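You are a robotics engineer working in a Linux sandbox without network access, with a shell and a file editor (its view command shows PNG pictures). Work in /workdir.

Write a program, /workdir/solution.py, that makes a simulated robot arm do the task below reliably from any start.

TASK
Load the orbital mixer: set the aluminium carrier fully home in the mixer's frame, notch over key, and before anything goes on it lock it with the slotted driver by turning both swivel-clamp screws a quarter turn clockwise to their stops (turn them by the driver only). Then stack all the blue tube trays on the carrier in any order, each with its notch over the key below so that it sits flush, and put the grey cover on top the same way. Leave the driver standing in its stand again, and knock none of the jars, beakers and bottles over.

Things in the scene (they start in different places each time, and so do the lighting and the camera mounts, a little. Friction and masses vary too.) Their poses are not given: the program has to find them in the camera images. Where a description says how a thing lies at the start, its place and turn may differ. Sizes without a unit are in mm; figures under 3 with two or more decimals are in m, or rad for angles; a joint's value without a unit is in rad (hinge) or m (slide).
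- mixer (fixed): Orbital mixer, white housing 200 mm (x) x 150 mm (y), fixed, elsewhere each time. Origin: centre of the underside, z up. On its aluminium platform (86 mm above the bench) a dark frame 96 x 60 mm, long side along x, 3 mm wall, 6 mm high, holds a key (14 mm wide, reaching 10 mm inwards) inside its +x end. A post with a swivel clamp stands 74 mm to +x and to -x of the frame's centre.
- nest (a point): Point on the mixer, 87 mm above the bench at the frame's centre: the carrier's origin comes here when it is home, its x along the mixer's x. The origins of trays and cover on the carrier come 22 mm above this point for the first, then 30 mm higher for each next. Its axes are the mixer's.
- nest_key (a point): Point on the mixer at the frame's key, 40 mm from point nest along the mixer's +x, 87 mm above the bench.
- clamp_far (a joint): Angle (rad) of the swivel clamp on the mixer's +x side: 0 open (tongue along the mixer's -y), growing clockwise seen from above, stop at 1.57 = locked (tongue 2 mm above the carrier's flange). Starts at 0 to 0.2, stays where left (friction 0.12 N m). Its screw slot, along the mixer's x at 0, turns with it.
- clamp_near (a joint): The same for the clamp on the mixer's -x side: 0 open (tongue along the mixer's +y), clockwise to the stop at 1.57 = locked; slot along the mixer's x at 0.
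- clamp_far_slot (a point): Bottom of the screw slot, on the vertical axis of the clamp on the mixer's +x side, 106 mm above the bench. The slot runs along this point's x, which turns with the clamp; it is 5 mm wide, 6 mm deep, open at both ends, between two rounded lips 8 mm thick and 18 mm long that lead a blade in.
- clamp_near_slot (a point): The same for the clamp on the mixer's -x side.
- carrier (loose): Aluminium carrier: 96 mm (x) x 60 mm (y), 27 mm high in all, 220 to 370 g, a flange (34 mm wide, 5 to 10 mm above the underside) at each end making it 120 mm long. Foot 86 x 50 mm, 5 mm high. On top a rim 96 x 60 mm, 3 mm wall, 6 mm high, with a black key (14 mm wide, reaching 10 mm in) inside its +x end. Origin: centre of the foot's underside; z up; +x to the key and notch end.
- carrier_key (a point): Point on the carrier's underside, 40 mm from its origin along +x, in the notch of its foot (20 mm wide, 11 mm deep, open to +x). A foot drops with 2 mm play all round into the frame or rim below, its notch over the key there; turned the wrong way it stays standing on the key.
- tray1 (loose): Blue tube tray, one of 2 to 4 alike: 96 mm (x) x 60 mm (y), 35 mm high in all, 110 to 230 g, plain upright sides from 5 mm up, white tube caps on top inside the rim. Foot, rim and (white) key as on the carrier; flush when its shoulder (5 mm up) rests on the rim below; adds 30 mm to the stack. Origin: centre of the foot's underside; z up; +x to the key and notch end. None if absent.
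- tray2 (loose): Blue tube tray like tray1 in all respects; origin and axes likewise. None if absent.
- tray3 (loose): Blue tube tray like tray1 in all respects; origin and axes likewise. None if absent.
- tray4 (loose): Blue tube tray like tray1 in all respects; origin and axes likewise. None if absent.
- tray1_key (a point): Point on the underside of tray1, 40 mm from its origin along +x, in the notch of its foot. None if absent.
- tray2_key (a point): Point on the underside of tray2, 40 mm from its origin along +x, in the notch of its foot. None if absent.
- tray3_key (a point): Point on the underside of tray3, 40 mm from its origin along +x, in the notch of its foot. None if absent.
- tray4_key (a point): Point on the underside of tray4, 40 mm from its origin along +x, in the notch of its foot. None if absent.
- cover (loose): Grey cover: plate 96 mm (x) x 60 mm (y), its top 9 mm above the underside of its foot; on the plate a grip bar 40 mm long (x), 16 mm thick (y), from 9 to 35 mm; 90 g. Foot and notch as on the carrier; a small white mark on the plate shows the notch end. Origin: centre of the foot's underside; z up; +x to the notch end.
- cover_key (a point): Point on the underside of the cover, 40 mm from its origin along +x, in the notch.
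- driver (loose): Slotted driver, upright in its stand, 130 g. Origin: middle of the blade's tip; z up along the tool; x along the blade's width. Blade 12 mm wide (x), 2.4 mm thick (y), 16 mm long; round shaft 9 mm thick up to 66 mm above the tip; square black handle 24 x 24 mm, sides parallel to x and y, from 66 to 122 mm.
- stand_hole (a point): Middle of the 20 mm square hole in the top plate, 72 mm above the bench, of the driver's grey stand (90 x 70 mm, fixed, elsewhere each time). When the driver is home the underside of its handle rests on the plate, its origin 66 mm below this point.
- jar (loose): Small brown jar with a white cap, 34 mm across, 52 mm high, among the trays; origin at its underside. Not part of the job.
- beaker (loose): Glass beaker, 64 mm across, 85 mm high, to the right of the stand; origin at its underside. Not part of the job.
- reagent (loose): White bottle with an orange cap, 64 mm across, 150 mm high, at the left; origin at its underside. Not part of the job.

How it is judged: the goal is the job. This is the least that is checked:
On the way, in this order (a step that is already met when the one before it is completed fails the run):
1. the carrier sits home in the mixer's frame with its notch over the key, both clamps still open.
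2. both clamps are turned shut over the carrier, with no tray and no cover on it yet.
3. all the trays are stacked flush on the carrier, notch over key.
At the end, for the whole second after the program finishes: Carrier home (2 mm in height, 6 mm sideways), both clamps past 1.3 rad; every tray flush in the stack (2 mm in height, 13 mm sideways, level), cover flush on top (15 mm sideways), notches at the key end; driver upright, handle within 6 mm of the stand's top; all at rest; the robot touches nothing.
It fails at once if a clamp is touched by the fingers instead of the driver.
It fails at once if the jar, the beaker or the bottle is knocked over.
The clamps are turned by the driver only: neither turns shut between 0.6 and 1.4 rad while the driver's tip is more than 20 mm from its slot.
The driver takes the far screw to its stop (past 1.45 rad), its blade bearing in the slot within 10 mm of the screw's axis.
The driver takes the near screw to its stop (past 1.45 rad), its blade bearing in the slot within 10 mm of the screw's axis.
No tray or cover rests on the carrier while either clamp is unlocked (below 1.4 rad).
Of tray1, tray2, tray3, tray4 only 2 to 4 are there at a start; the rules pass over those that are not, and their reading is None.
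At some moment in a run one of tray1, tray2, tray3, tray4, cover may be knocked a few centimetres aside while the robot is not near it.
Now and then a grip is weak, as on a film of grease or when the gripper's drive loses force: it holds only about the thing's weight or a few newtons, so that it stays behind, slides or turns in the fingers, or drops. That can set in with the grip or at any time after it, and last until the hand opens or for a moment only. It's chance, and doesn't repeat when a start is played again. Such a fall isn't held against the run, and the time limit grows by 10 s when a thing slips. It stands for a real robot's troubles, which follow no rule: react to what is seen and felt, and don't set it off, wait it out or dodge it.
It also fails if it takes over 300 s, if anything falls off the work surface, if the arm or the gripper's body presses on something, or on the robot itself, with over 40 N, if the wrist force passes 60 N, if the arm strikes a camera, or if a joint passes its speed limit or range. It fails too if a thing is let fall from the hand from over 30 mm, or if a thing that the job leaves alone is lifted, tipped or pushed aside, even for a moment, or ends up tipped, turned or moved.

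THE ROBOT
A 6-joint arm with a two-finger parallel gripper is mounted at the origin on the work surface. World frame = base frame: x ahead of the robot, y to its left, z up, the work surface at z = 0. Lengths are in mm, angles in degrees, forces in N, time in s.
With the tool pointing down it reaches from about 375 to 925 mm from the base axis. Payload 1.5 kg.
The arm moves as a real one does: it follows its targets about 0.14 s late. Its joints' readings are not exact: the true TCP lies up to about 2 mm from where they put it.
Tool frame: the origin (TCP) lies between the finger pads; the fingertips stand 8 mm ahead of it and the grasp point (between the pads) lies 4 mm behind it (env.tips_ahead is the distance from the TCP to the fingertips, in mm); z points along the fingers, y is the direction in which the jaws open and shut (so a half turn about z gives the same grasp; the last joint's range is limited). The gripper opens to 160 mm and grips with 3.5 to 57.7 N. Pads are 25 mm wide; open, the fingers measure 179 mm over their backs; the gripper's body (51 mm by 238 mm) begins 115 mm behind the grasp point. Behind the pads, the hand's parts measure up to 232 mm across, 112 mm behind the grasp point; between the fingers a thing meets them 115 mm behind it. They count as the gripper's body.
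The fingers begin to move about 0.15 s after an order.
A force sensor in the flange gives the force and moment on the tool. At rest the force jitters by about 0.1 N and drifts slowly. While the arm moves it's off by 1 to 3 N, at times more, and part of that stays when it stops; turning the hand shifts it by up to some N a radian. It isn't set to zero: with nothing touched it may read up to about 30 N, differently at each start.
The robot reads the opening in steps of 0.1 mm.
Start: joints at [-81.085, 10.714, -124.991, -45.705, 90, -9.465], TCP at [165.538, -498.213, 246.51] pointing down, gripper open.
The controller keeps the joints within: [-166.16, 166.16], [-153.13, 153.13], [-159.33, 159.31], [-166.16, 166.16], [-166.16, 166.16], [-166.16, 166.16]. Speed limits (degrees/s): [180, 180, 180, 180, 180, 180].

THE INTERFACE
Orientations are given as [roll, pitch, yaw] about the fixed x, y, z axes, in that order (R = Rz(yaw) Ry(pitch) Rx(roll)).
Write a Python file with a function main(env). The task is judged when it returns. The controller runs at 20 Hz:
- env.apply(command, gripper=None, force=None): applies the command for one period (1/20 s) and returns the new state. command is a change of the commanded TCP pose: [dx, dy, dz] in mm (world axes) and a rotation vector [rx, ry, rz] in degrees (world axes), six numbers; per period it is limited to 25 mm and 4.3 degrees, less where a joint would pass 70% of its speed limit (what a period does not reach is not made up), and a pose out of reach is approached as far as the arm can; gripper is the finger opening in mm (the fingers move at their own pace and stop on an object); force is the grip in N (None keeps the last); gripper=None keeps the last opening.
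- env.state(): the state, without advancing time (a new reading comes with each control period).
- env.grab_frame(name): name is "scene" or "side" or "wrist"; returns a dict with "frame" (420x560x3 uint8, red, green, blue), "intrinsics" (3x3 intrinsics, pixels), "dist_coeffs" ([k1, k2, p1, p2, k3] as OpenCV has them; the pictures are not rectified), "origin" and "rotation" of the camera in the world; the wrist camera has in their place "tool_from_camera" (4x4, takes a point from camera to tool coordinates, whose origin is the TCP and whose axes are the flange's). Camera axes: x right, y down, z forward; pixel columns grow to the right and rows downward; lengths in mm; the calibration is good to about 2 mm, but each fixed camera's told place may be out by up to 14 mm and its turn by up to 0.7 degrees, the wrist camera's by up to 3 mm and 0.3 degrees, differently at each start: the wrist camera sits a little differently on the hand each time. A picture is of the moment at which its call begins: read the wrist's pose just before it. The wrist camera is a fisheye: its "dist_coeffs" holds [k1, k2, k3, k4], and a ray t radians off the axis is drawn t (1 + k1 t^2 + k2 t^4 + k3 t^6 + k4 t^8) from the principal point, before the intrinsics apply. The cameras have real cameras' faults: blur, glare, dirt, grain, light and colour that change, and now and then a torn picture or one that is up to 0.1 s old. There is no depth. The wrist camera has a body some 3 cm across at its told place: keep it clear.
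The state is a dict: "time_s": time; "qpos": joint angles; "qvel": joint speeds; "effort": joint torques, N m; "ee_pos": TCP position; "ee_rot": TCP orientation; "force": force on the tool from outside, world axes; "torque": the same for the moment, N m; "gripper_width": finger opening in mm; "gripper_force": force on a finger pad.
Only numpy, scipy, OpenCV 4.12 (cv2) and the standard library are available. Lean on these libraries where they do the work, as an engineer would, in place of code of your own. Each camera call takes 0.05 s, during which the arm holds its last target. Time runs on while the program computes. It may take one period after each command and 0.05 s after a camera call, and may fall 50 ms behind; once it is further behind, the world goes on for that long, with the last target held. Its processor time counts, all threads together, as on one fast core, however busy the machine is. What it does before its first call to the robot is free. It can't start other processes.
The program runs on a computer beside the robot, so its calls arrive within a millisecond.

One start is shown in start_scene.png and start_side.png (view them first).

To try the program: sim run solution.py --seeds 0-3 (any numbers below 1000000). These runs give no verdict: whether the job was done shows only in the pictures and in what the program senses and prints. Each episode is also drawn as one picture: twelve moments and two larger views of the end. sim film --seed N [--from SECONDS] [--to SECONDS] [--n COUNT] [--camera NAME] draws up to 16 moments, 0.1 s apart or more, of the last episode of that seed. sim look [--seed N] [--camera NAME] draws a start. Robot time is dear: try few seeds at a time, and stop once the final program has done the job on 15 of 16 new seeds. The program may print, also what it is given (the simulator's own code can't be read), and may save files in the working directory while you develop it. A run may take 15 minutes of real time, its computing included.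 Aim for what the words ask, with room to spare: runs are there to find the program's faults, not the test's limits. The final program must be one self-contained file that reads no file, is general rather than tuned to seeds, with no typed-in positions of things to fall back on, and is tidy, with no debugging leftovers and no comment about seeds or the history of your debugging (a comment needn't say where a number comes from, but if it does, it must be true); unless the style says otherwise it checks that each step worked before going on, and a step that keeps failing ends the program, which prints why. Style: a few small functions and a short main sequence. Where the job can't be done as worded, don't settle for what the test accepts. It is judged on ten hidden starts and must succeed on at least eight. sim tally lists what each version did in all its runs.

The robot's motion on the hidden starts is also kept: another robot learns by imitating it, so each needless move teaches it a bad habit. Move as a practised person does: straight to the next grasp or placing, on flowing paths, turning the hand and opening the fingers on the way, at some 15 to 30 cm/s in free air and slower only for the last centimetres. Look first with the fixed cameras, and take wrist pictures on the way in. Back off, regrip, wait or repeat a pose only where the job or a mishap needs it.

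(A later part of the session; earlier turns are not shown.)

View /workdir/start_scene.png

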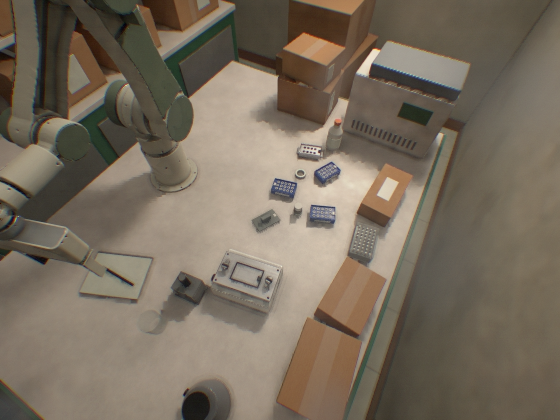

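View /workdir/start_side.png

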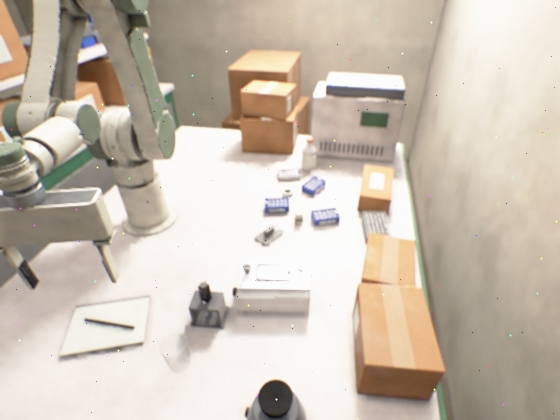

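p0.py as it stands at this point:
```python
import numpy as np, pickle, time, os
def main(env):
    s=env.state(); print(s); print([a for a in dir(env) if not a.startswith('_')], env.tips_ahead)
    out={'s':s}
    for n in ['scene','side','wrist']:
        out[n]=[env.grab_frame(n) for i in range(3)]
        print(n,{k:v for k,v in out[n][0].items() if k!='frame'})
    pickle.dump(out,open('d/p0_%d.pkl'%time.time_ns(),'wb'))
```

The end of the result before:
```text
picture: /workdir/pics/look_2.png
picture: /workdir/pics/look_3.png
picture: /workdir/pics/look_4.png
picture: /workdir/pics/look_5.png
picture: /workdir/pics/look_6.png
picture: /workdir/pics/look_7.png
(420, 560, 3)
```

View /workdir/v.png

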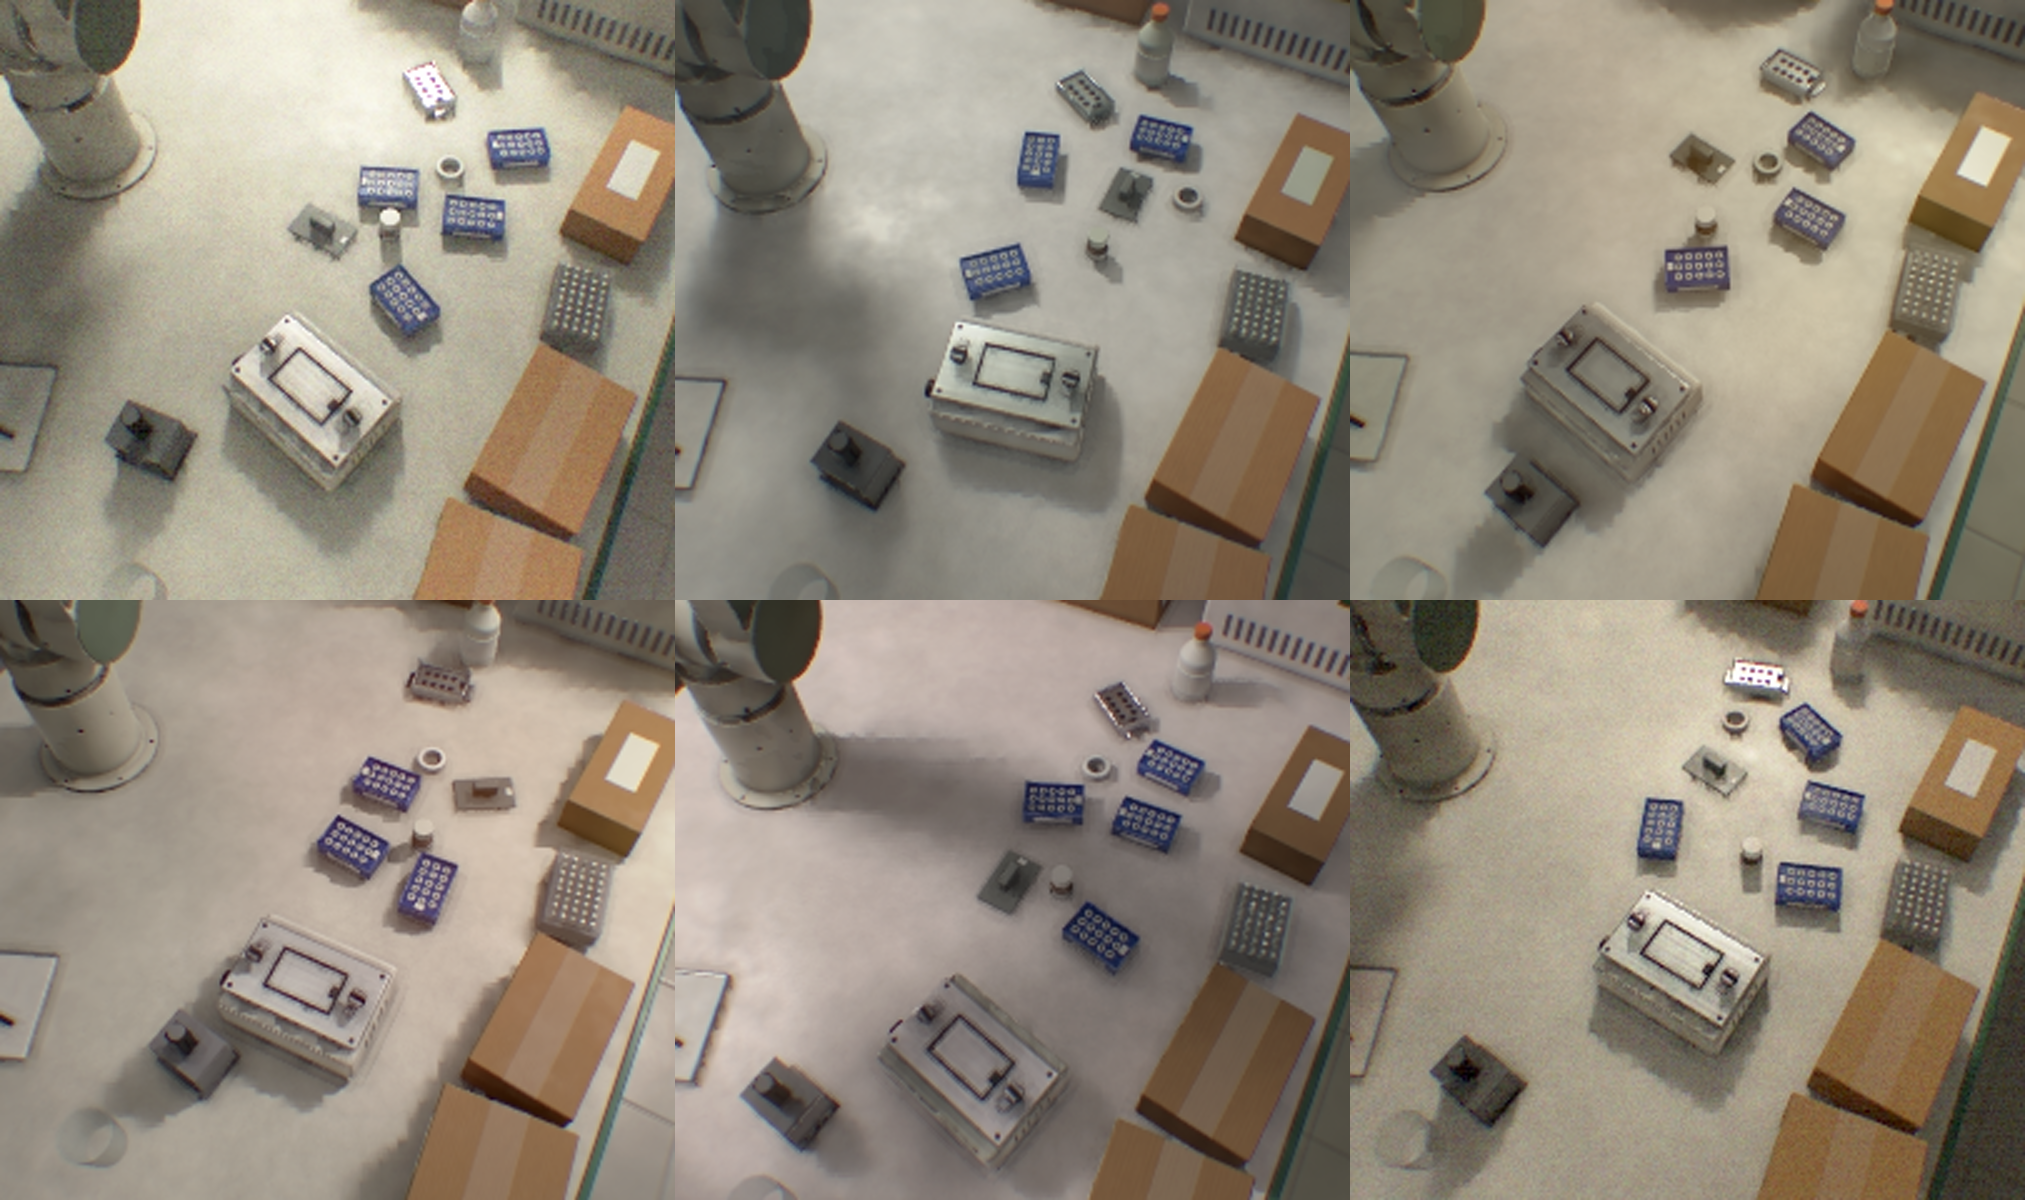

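```bash
cd /workdir; rm d/*; cat > p0.py <<'E'
import numpy as np, pickle, time, os
def main(env):
    out={'s':env.state()}
    for n in ['scene','side','wrist']:
        out[n]=[env.grab_frame(n) for i in range(3 if n!='wrist' else 1)]
    n=time.time_ns(); print('FILE',n)
    pickle.dump(out,open('d/p0_%d.pkl'%n,'wb'))
E
sim run p0.py --seeds 0-23 > log0.txt; python3 - <<'E'
import re,os
t=open('log0.txt').read()
for s,n in re.findall(r'seed (\d+):.*?FILE (\d+)',t,re.S): os.rename('d/p0_%s.pkl'%n,'d/s%s.pkl'%s)
E
cat > top0.py <<'E'
import numpy as np, cv2, pickle,sys
from scipy.spatial.transform import Rotation as Ro
def top(fs,z,x0=250,x1=900,y0=-500,y1=600,res=1.6):
    f=fs[0]; im=np.median([g['frame'] for g in fs],0).astype(np.uint8)
    X,Y=np.meshgrid(np.arange(x0,x1,res),np.arange(y1,y0,-res))
    P=np.stack([X,Y,0*X+z],-1).reshape(-1,3)
    R=Ro.from_euler('xyz',f['rotation'],degrees=True).as_matrix()
    uv=cv2.projectPoints((P-f['origin'])@R,np.zeros(3),np.zeros(3),f['intrinsics'],f['dist_coeffs'])[0].reshape(*X.shape,2).astype(np.float32)
    o=cv2.remap(im,uv,None,cv2.INTER_CUBIC)[...,::-1].copy()
    for x in range(300,900,100):
        for y in range(-400,600,100): cv2.circle(o,(int((x-x0)/res),int((y1-y)/res)),1,(0,0,255),-1)
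    return o
if __name__=='__main__':
  for k in range(2):
    ims=[top(pickle.load(open('d/s%d.pkl'%s,'rb'))['scene'],30,x1=800,res=1.65) for s in range(12*k,12*k+12)]
    cv2.imwrite('v%d.png'%k,np.vstack([np.hstack(ims[:6]),np.hstack(ims[6:])]))
E
python3 top0.py
```

View /workdir/v0.png

View /workdir/v1.png

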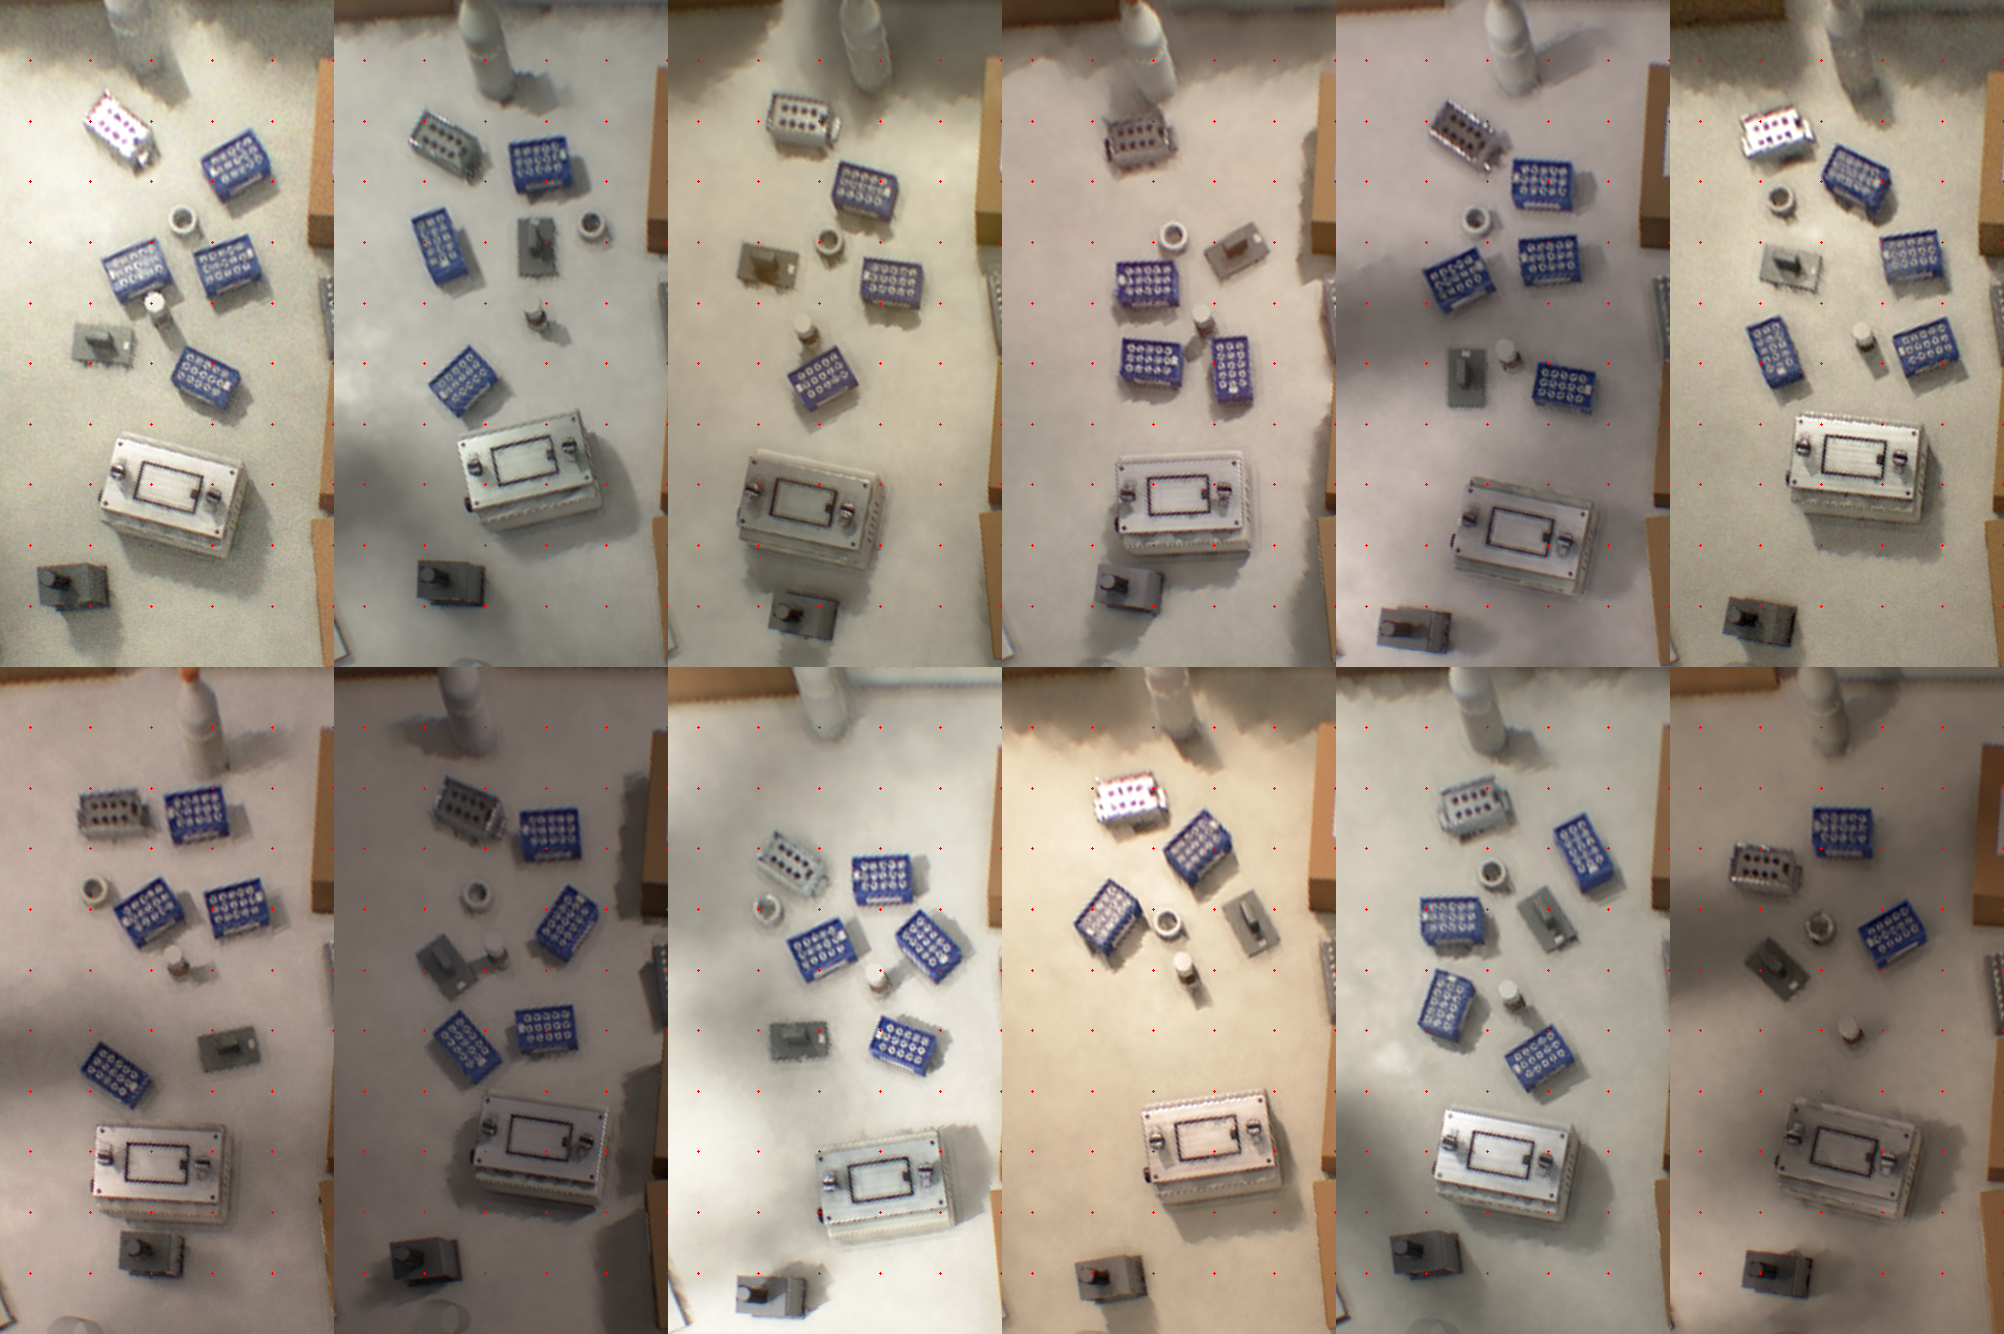

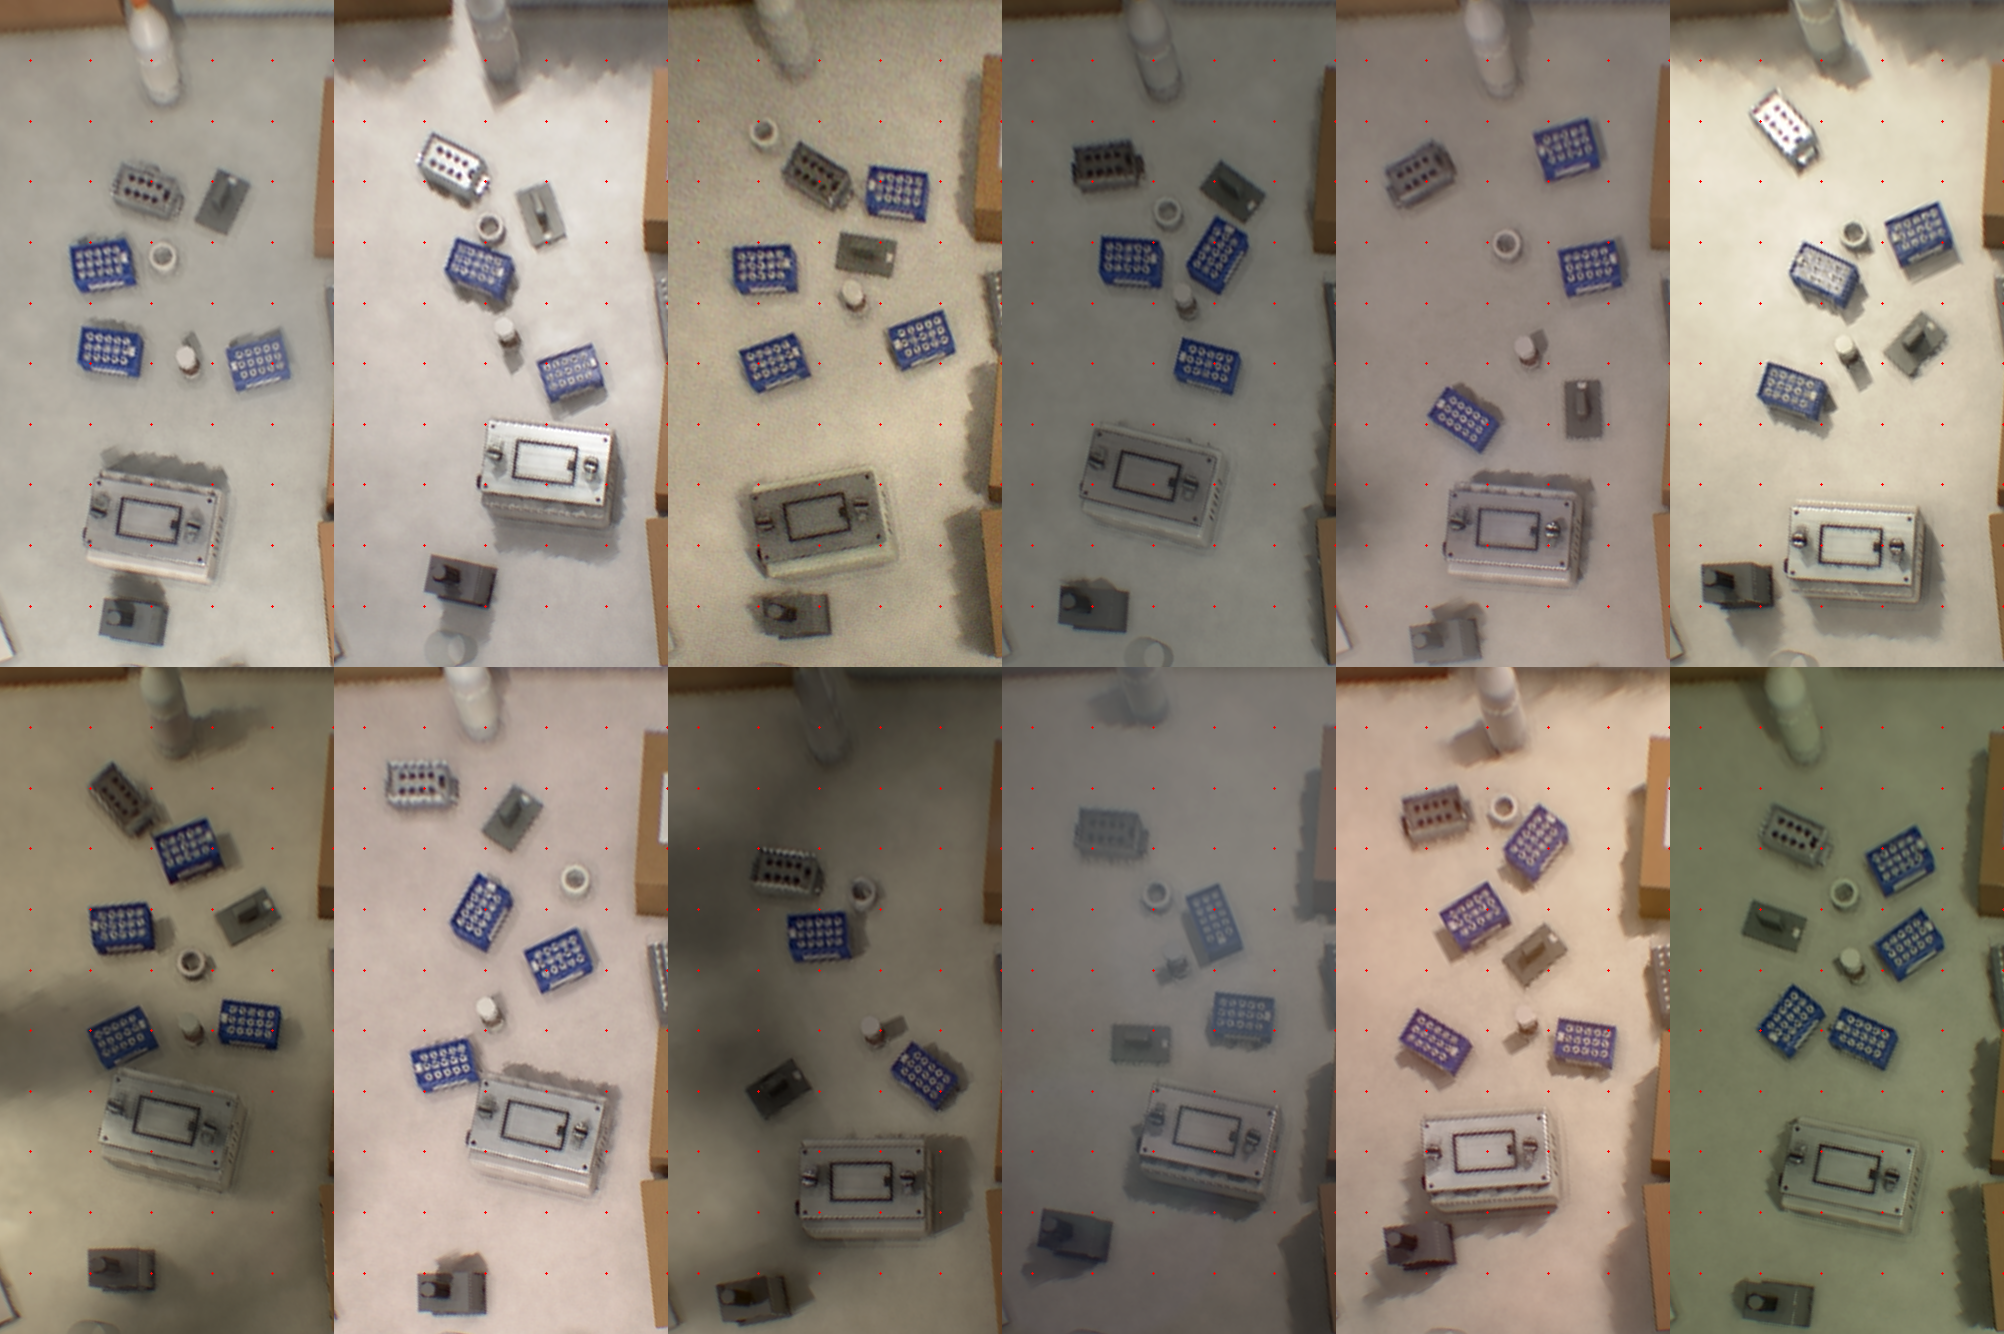

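```bash
cd /workdir; cat > p1.py <<'E'
import numpy as np, pickle
from scipy.spatial.transform import Rotation as Ro
def main(env):
    s=env.state()
    cmd=np.array([165.538,-498.213,246.51,-71.62]); log=[]; shots=[]
    def go(t,g=None,v=250):
        t=np.array(t,float); a=cmd.copy()
        n=int(max(np.linalg.norm(t[:3]-a[:3])/v,abs(t[3]-a[3])/55,0.4)*20)
        for i in range(1,n+1):
            u=i/n; p=a+(t-a)*(3*u*u-2*u**3); d=p-cmd
            s=env.apply([*d[:3],0,0,d[3]],gripper=g); cmd[:]=p; log.append((cmd.copy(),s))
        for i in range(8): log.append((cmd.copy(),env.apply([0]*6)))
    def shot(name):
        s=env.state(); shots.append((name,s,[env.grab_frame('wrist') for i in range(3)])); print(name,np.round(s['ee_pos']-cmd[:3],2),np.round(s['ee_rot'],2),np.round(s['force'],1))
    for i in range(10): log.append((cmd.copy(),env.apply([0]*6)))
    for name,t,g in [('drv',[425,-355,190,0],60),('drv',[425,-355,145,0],60),('drv',[425,-355,145,-90],60),('drv',[370,-355,145,0],60),
        ('mix',[572,-178,190,14],90),('mix',[572,-178,125,14],90),('mix',[500,-195,125,14],90),('mix',[572,-178,125,104],90),('mix',[572,-178,125,-76],90),
        ('tray',[468,-25,130,35],90),('tray',[468,-25,55,35],90),('tray',[420,-60,65,35],90),('tray',[468,-25,55,125],120),
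        ('cov',[587,190,110,90],60),('cov',[587,190,55,90],60),('cov',[587,190,55,0],60),
        ('car',[435,360,110,-30],90),('car',[435,360,50,-30],90),('car',[390,385,50,-30],90),('car',[435,360,60,60],90)]:
        if name in('tray',) and t[2]==130: go([cmd[0],cmd[1],160,cmd[3]])
        go(t,g); shot(name)
    pickle.dump((log,shots),open('d/tour1.pkl','wb'))
E
sim run p1.py --seeds 1; cat > geo.py <<'E'
import numpy as np, cv2
from scipy.spatial.transform import Rotation as Ro
def campose(s,f):
    R=Ro.from_euler('xyz',s['ee_rot'],degrees=True).as_matrix(); T=f['tool_from_camera']
    return R@T[:3,:3], s['ee_pos']+R@T[:3,3]
def proj(s,f,P):
    R,o=campose(s,f); c=(P-o)@R
    r=np.hypot(c[...,0],c[...,1])+1e-9; t=np.arctan2(r,c[...,2]); k=f['dist_coeffs']; d=t*(1+k[0]*t*t+k[1]*t**4)/r
    K=f['intrinsics']; return np.stack([K[0,0]*d*c[...,0]+K[0,2],K[1,1]*d*c[...,1]+K[1,2]],-1)
def rect(s,f,im,c,yaw,z,w=100,h=70,res=.4):
    X,Y=np.meshgrid(np.arange(-w,w,res),np.arange(h,-h,-res)); a=np.radians(yaw)
    P=np.stack([c[0]+X*np.cos(a)-Y*np.sin(a),c[1]+X*np.sin(a)+Y*np.cos(a),0*X+z],-1)
    return cv2.remap(im,proj(s,f,P).astype(np.float32),None,cv2.INTER_CUBIC)
E
python3 - <<'E'
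import pickle,cv2,numpy as np
log,shots=pickle.load(open('d/tour1.pkl','rb'))
ims=[cv2.resize(np.median([g['frame'] for g in f],0).astype(np.uint8)[130:290,180:380,::-1],None,fx=2.5,fy=2.5,interpolation=cv2.INTER_CUBIC) for n,s,f in shots]
cv2.imwrite('v.png',np.vstack([np.hstack(ims[i:i+4]) for i in range(0,20,4)]))
for c,s in log[:60:2]: print(s['time_s'],np.round(c,1),np.round(s['ee_pos'],1),np.round(s['ee_rot'],2),np.round(s['force'],1),s['gripper_width'])
E
```

View /workdir/v.png

```text
seed 1: ran (35.9 s)
  peaks (forces smoothed over 0.04 s; joint_speed as a share of its limit): {'wrist_N': 2.72, 'joint_speed': 0.49}
  printed:
    drv [-0.5   0.02 -0.48] [-1.7994e+02  5.0000e-02 -4.0000e-02] [ 2.2 -0.3 -2.4]
    drv [ 0.47 -0.62  0.75] [ 1.7992e+02 -7.0000e-02 -0.0000e+00] [ 2.3 -0.1 -1.9]
    drv [ 0.11 -0.13  0.38] [-1.7997e+02 -3.0000e-02 -8.9990e+01] [-0.3 -5.8 -2. ]
    drv [ 0.23  0.14 -0.06] [1.8e+02 0.0e+00 2.0e-02] [ 2.6 -0.3 -2.2]
    mix [-0.85 -0.47 -0.31] [-1.7998e+02  4.0000e-02  1.3930e+01] [ 1.8  0.5 -2.4]
    mix [ 0.9  -0.51  1.1 ] [ 1.7991e+02 -1.0000e-01  1.4000e+01] [ 1.7  0.8 -2.4]
    mix [1.33 0.01 0.95] [ 1.799e+02 -1.000e-01  1.407e+01] [ 2.2  1.  -2. ]
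    mix [-0.46 -0.11 -0.61] [-1.7996e+02 -4.0000e-02  1.0396e+02] [-4.4  1.9 -2.3]
    mix [0.02 0.02 0.03] [-179.99   -0.    -76.  ] [ 0.3 -5.2 -2.2]
    tray [ 0.5  -0.19  0.45] [ 1.7995e+02 -4.0000e-02  3.4990e+01] [ 1.1  1.6 -2.3]
    tray [ 1.08 -0.15  1.06] [ 1.7988e+02 -1.1000e-01  3.5010e+01] [ 0.9  2.  -2.4]
    tray [0.82 0.07 0.22] [ 1.7993e+02 -4.0000e-02  3.5050e+01] [ 0.8  2.  -2.5]
    tray [-0.21 -0.17  0.04] [-180.     -0.    124.97] [-5.4  0.6 -1.9]
    cov [-1.37 -0.14 -1.1 ] [-1.7985e+02  2.0000e-02  9.0020e+01] [-2.7  2.5 -2.2]
    cov [0.84 0.17 0.89] [ 1.7989e+02 -2.0000e-02  9.0000e+01] [-3.4  2.2 -1.7]
    cov [0.12 0.01 0.24] [-1.8e+02 -2.0e-02  1.0e-02] [ 2.3 -0.  -2.4]
    car [ 0.43 -0.61  0.08] [-1.7999e+02 -2.0000e-02 -3.0060e+01] [ 3.  -2.1 -2.5]
    car [0.57 0.25 0.79] [-1.7993e+02 -5.0000e-02 -3.0010e+01] [ 2.5 -2.5 -1.9]
    car [0.11 0.49 0.22] [-1.7996e+02 -2.0000e-02 -2.9960e+01] [ 2.6 -2.8 -2.2]
    car [-0.17 -0.12 -0.11] [-1.800e+02  1.000e-02  5.999e+01] [-1.3  2.7 -2.1]
seed 1 drawn, picture: /workdir/pics/film_27_1.png
1 run
0.05 [ 165.5 -498.2  246.5  -71.6] [ 165.2 -496.1  242.5] [-179.89    0.64  -71.62] [ 0.7 -5.2 -2.2] 159.942
0.15 [ 165.5 -498.2  246.5  -71.6] [ 165.2 -496.2  242.5] [-179.89    0.64  -71.62] [ 0.8 -5.2 -2.3] 159.942
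0.25 [ 165.5 -498.2  246.5  -71.6] [ 165.2 -496.2  242.5] [-179.89    0.64  -71.62] [ 0.7 -5.2 -2.6] 159.942
0.35 [ 165.5 -498.2  246.5  -71.6] [ 165.2 -496.2  242.5] [-179.89    0.64  -71.62] [ 0.7 -5.  -2.1] 159.942
0.45 [ 165.5 -498.2  246.5  -71.6] [ 165.2 -496.2  242.5] [-179.89    0.64  -71.62] [ 0.7 -5.2 -2.1] 159.942
0.55 [ 166.7 -497.6  246.3  -71.3] [ 165.2 -496.2  242.5] [-179.89    0.64  -71.62] [ 0.7 -5.2 -2. ] 159.942
0.65 [ 175.1 -492.9  244.4  -69. ] [ 165.7 -496.2  242.6] [-179.93    0.6   -71.33] [-0.3 -5.3 -3.1] 159.942
0.75 [ 190.6 -484.4  241.   -64.7] [ 172.2 -494.5  243.4] [-179.99    0.24  -69.52] [-0.3 -5.3 -3.3] 147.376
0.85 [ 211.8 -472.7  236.4  -58.8] [ 185.7 -487.   241.1] [-1.7998e+02  1.7000e-01 -6.5840e+01] [-0.7 -5.9 -2.7] 128.1
0.95 [ 237.3 -458.6  230.9  -51.8] [ 205.1 -476.5  237.6] [-1.7999e+02  9.0000e-02 -6.0550e+01] [ 0.7 -5.  -1.9] 107.848
1.05 [ 265.6 -443.   224.7  -44. ] [ 229.1 -463.3  232.5] [-1.7998e+02  9.0000e-02 -5.3970e+01] [-0.5 -4.8 -0.6] 87.59599999999999
1.15 [ 295.3 -426.6  218.3  -35.8] [ 256.4 -448.3  226.6] [-1.7997e+02  1.0000e-01 -4.6480e+01] [-0.4 -4.9 -4.1] 67.588
1.25 [ 325.  -410.2  211.8  -27.6] [ 285.6 -432.2  220.2] [-1.7995e+02  1.0000e-01 -3.8470e+01] [ 1.9 -3.1 -2. ] 60.878
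1.35 [ 353.3 -394.6  205.6  -19.8] [ 315.  -415.3  213.2] [-1.799e+02  1.500e-01 -3.032e+01] [ 2.  -2.5 -1.4] 60.146
1.45 [ 378.7 -380.6  200.1  -12.8] [ 343.3 -398.9  206.3] [-179.82    0.23  -22.43] [ 4.4 -0.5 -3.1] 60.024
1.55 [ 399.9 -368.9  195.5   -6.9] [ 369.7 -384.4  200.6] [-179.81    0.2   -15.19] [ 2.6 -0.4 -2.1] 60.024
1.65 [ 415.4 -360.3  192.1   -2.6] [ 392.2 -371.7  195.5] [-179.77    0.2    -9.  ] [ 2.   1.3 -2.9] 60.024
1.75 [ 4.239e+02 -3.556e+02  1.902e+02 -3.000e-01] [ 409.6 -361.8  191.5] [-179.74    0.2    -4.24] [ 2.5  0.3 -3. ] 60.024
1.85 [ 425. -355.  190.    0.] [ 420.3 -355.7  189. ] [-179.72    0.18   -1.31] [ 3.7  0.7 -1. ] 60.024
1.95 [ 425. -355.  190.    0.] [ 423.9 -354.3  188.8] [-1.7982e+02  1.3000e-01 -2.8000e-01] [ 3.   0.2 -2.5] 60.024
2.05 [ 425. -355.  190.    0.] [ 424.4 -354.9  189.4] [-1.7992e+02  6.0000e-02 -1.0000e-01] [ 2.2 -0.1 -1.8] 60.024
2.15 [ 425. -355.  190.    0.] [ 424.5 -354.9  189.4] [-1.7992e+02  6.0000e-02 -5.0000e-02] [ 2.1  0.  -2.4] 60.024
2.4 [ 425.  -355.   188.1    0. ] [ 424.6 -355.2  189.7] [-1.7997e+02  3.0000e-02 -4.0000e-02] [ 1.9 -0.2 -2.2] 60.024
2.5 [ 425.  -355.   175.8    0. ] [ 425.9 -356.4  190.2] [ 1.7978e+02 -2.0000e-01 -3.0000e-02] [ 2.2  0.5 -1.2] 60.024
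2.6 [ 425.  -355.   159.2    0. ] [ 427.2 -357.9  183. ] [ 1.7953e+02 -4.1000e-01 -2.0000e-02] [ 2.1  0.2 -0. ] 60.024
2.7 [ 425.  -355.   146.9    0. ] [ 425.8 -356.4  166.1] [ 1.7983e+02 -1.5000e-01 -3.0000e-02] [ 2.3 -1.  -1.3] 60.024
2.8 [ 425. -355.  145.    0.] [ 424.6 -355.1  150.7] [-1.7988e+02  1.0000e-01 -4.0000e-02] [ 2.1 -0.4 -2.5] 60.024
2.9 [ 425. -355.  145.    0.] [ 424.1 -354.6  144.4] [-1.7978e+02  1.9000e-01 -4.0000e-02] [ 1.8  0.1 -3.4] 60.024
3.0 [ 425. -355.  145.    0.] [ 425.5 -356.   145.9] [ 1.7992e+02 -7.0000e-02 -2.0000e-02] [ 1.7 -0.5 -1.4] 60.024
3.1 [ 425. -355.  145.    0.] [ 425.5 -355.7  145.7] [ 1.7993e+02 -6.0000e-02 -1.0000e-02] [ 1.8  0.  -2.2] 60.024
```

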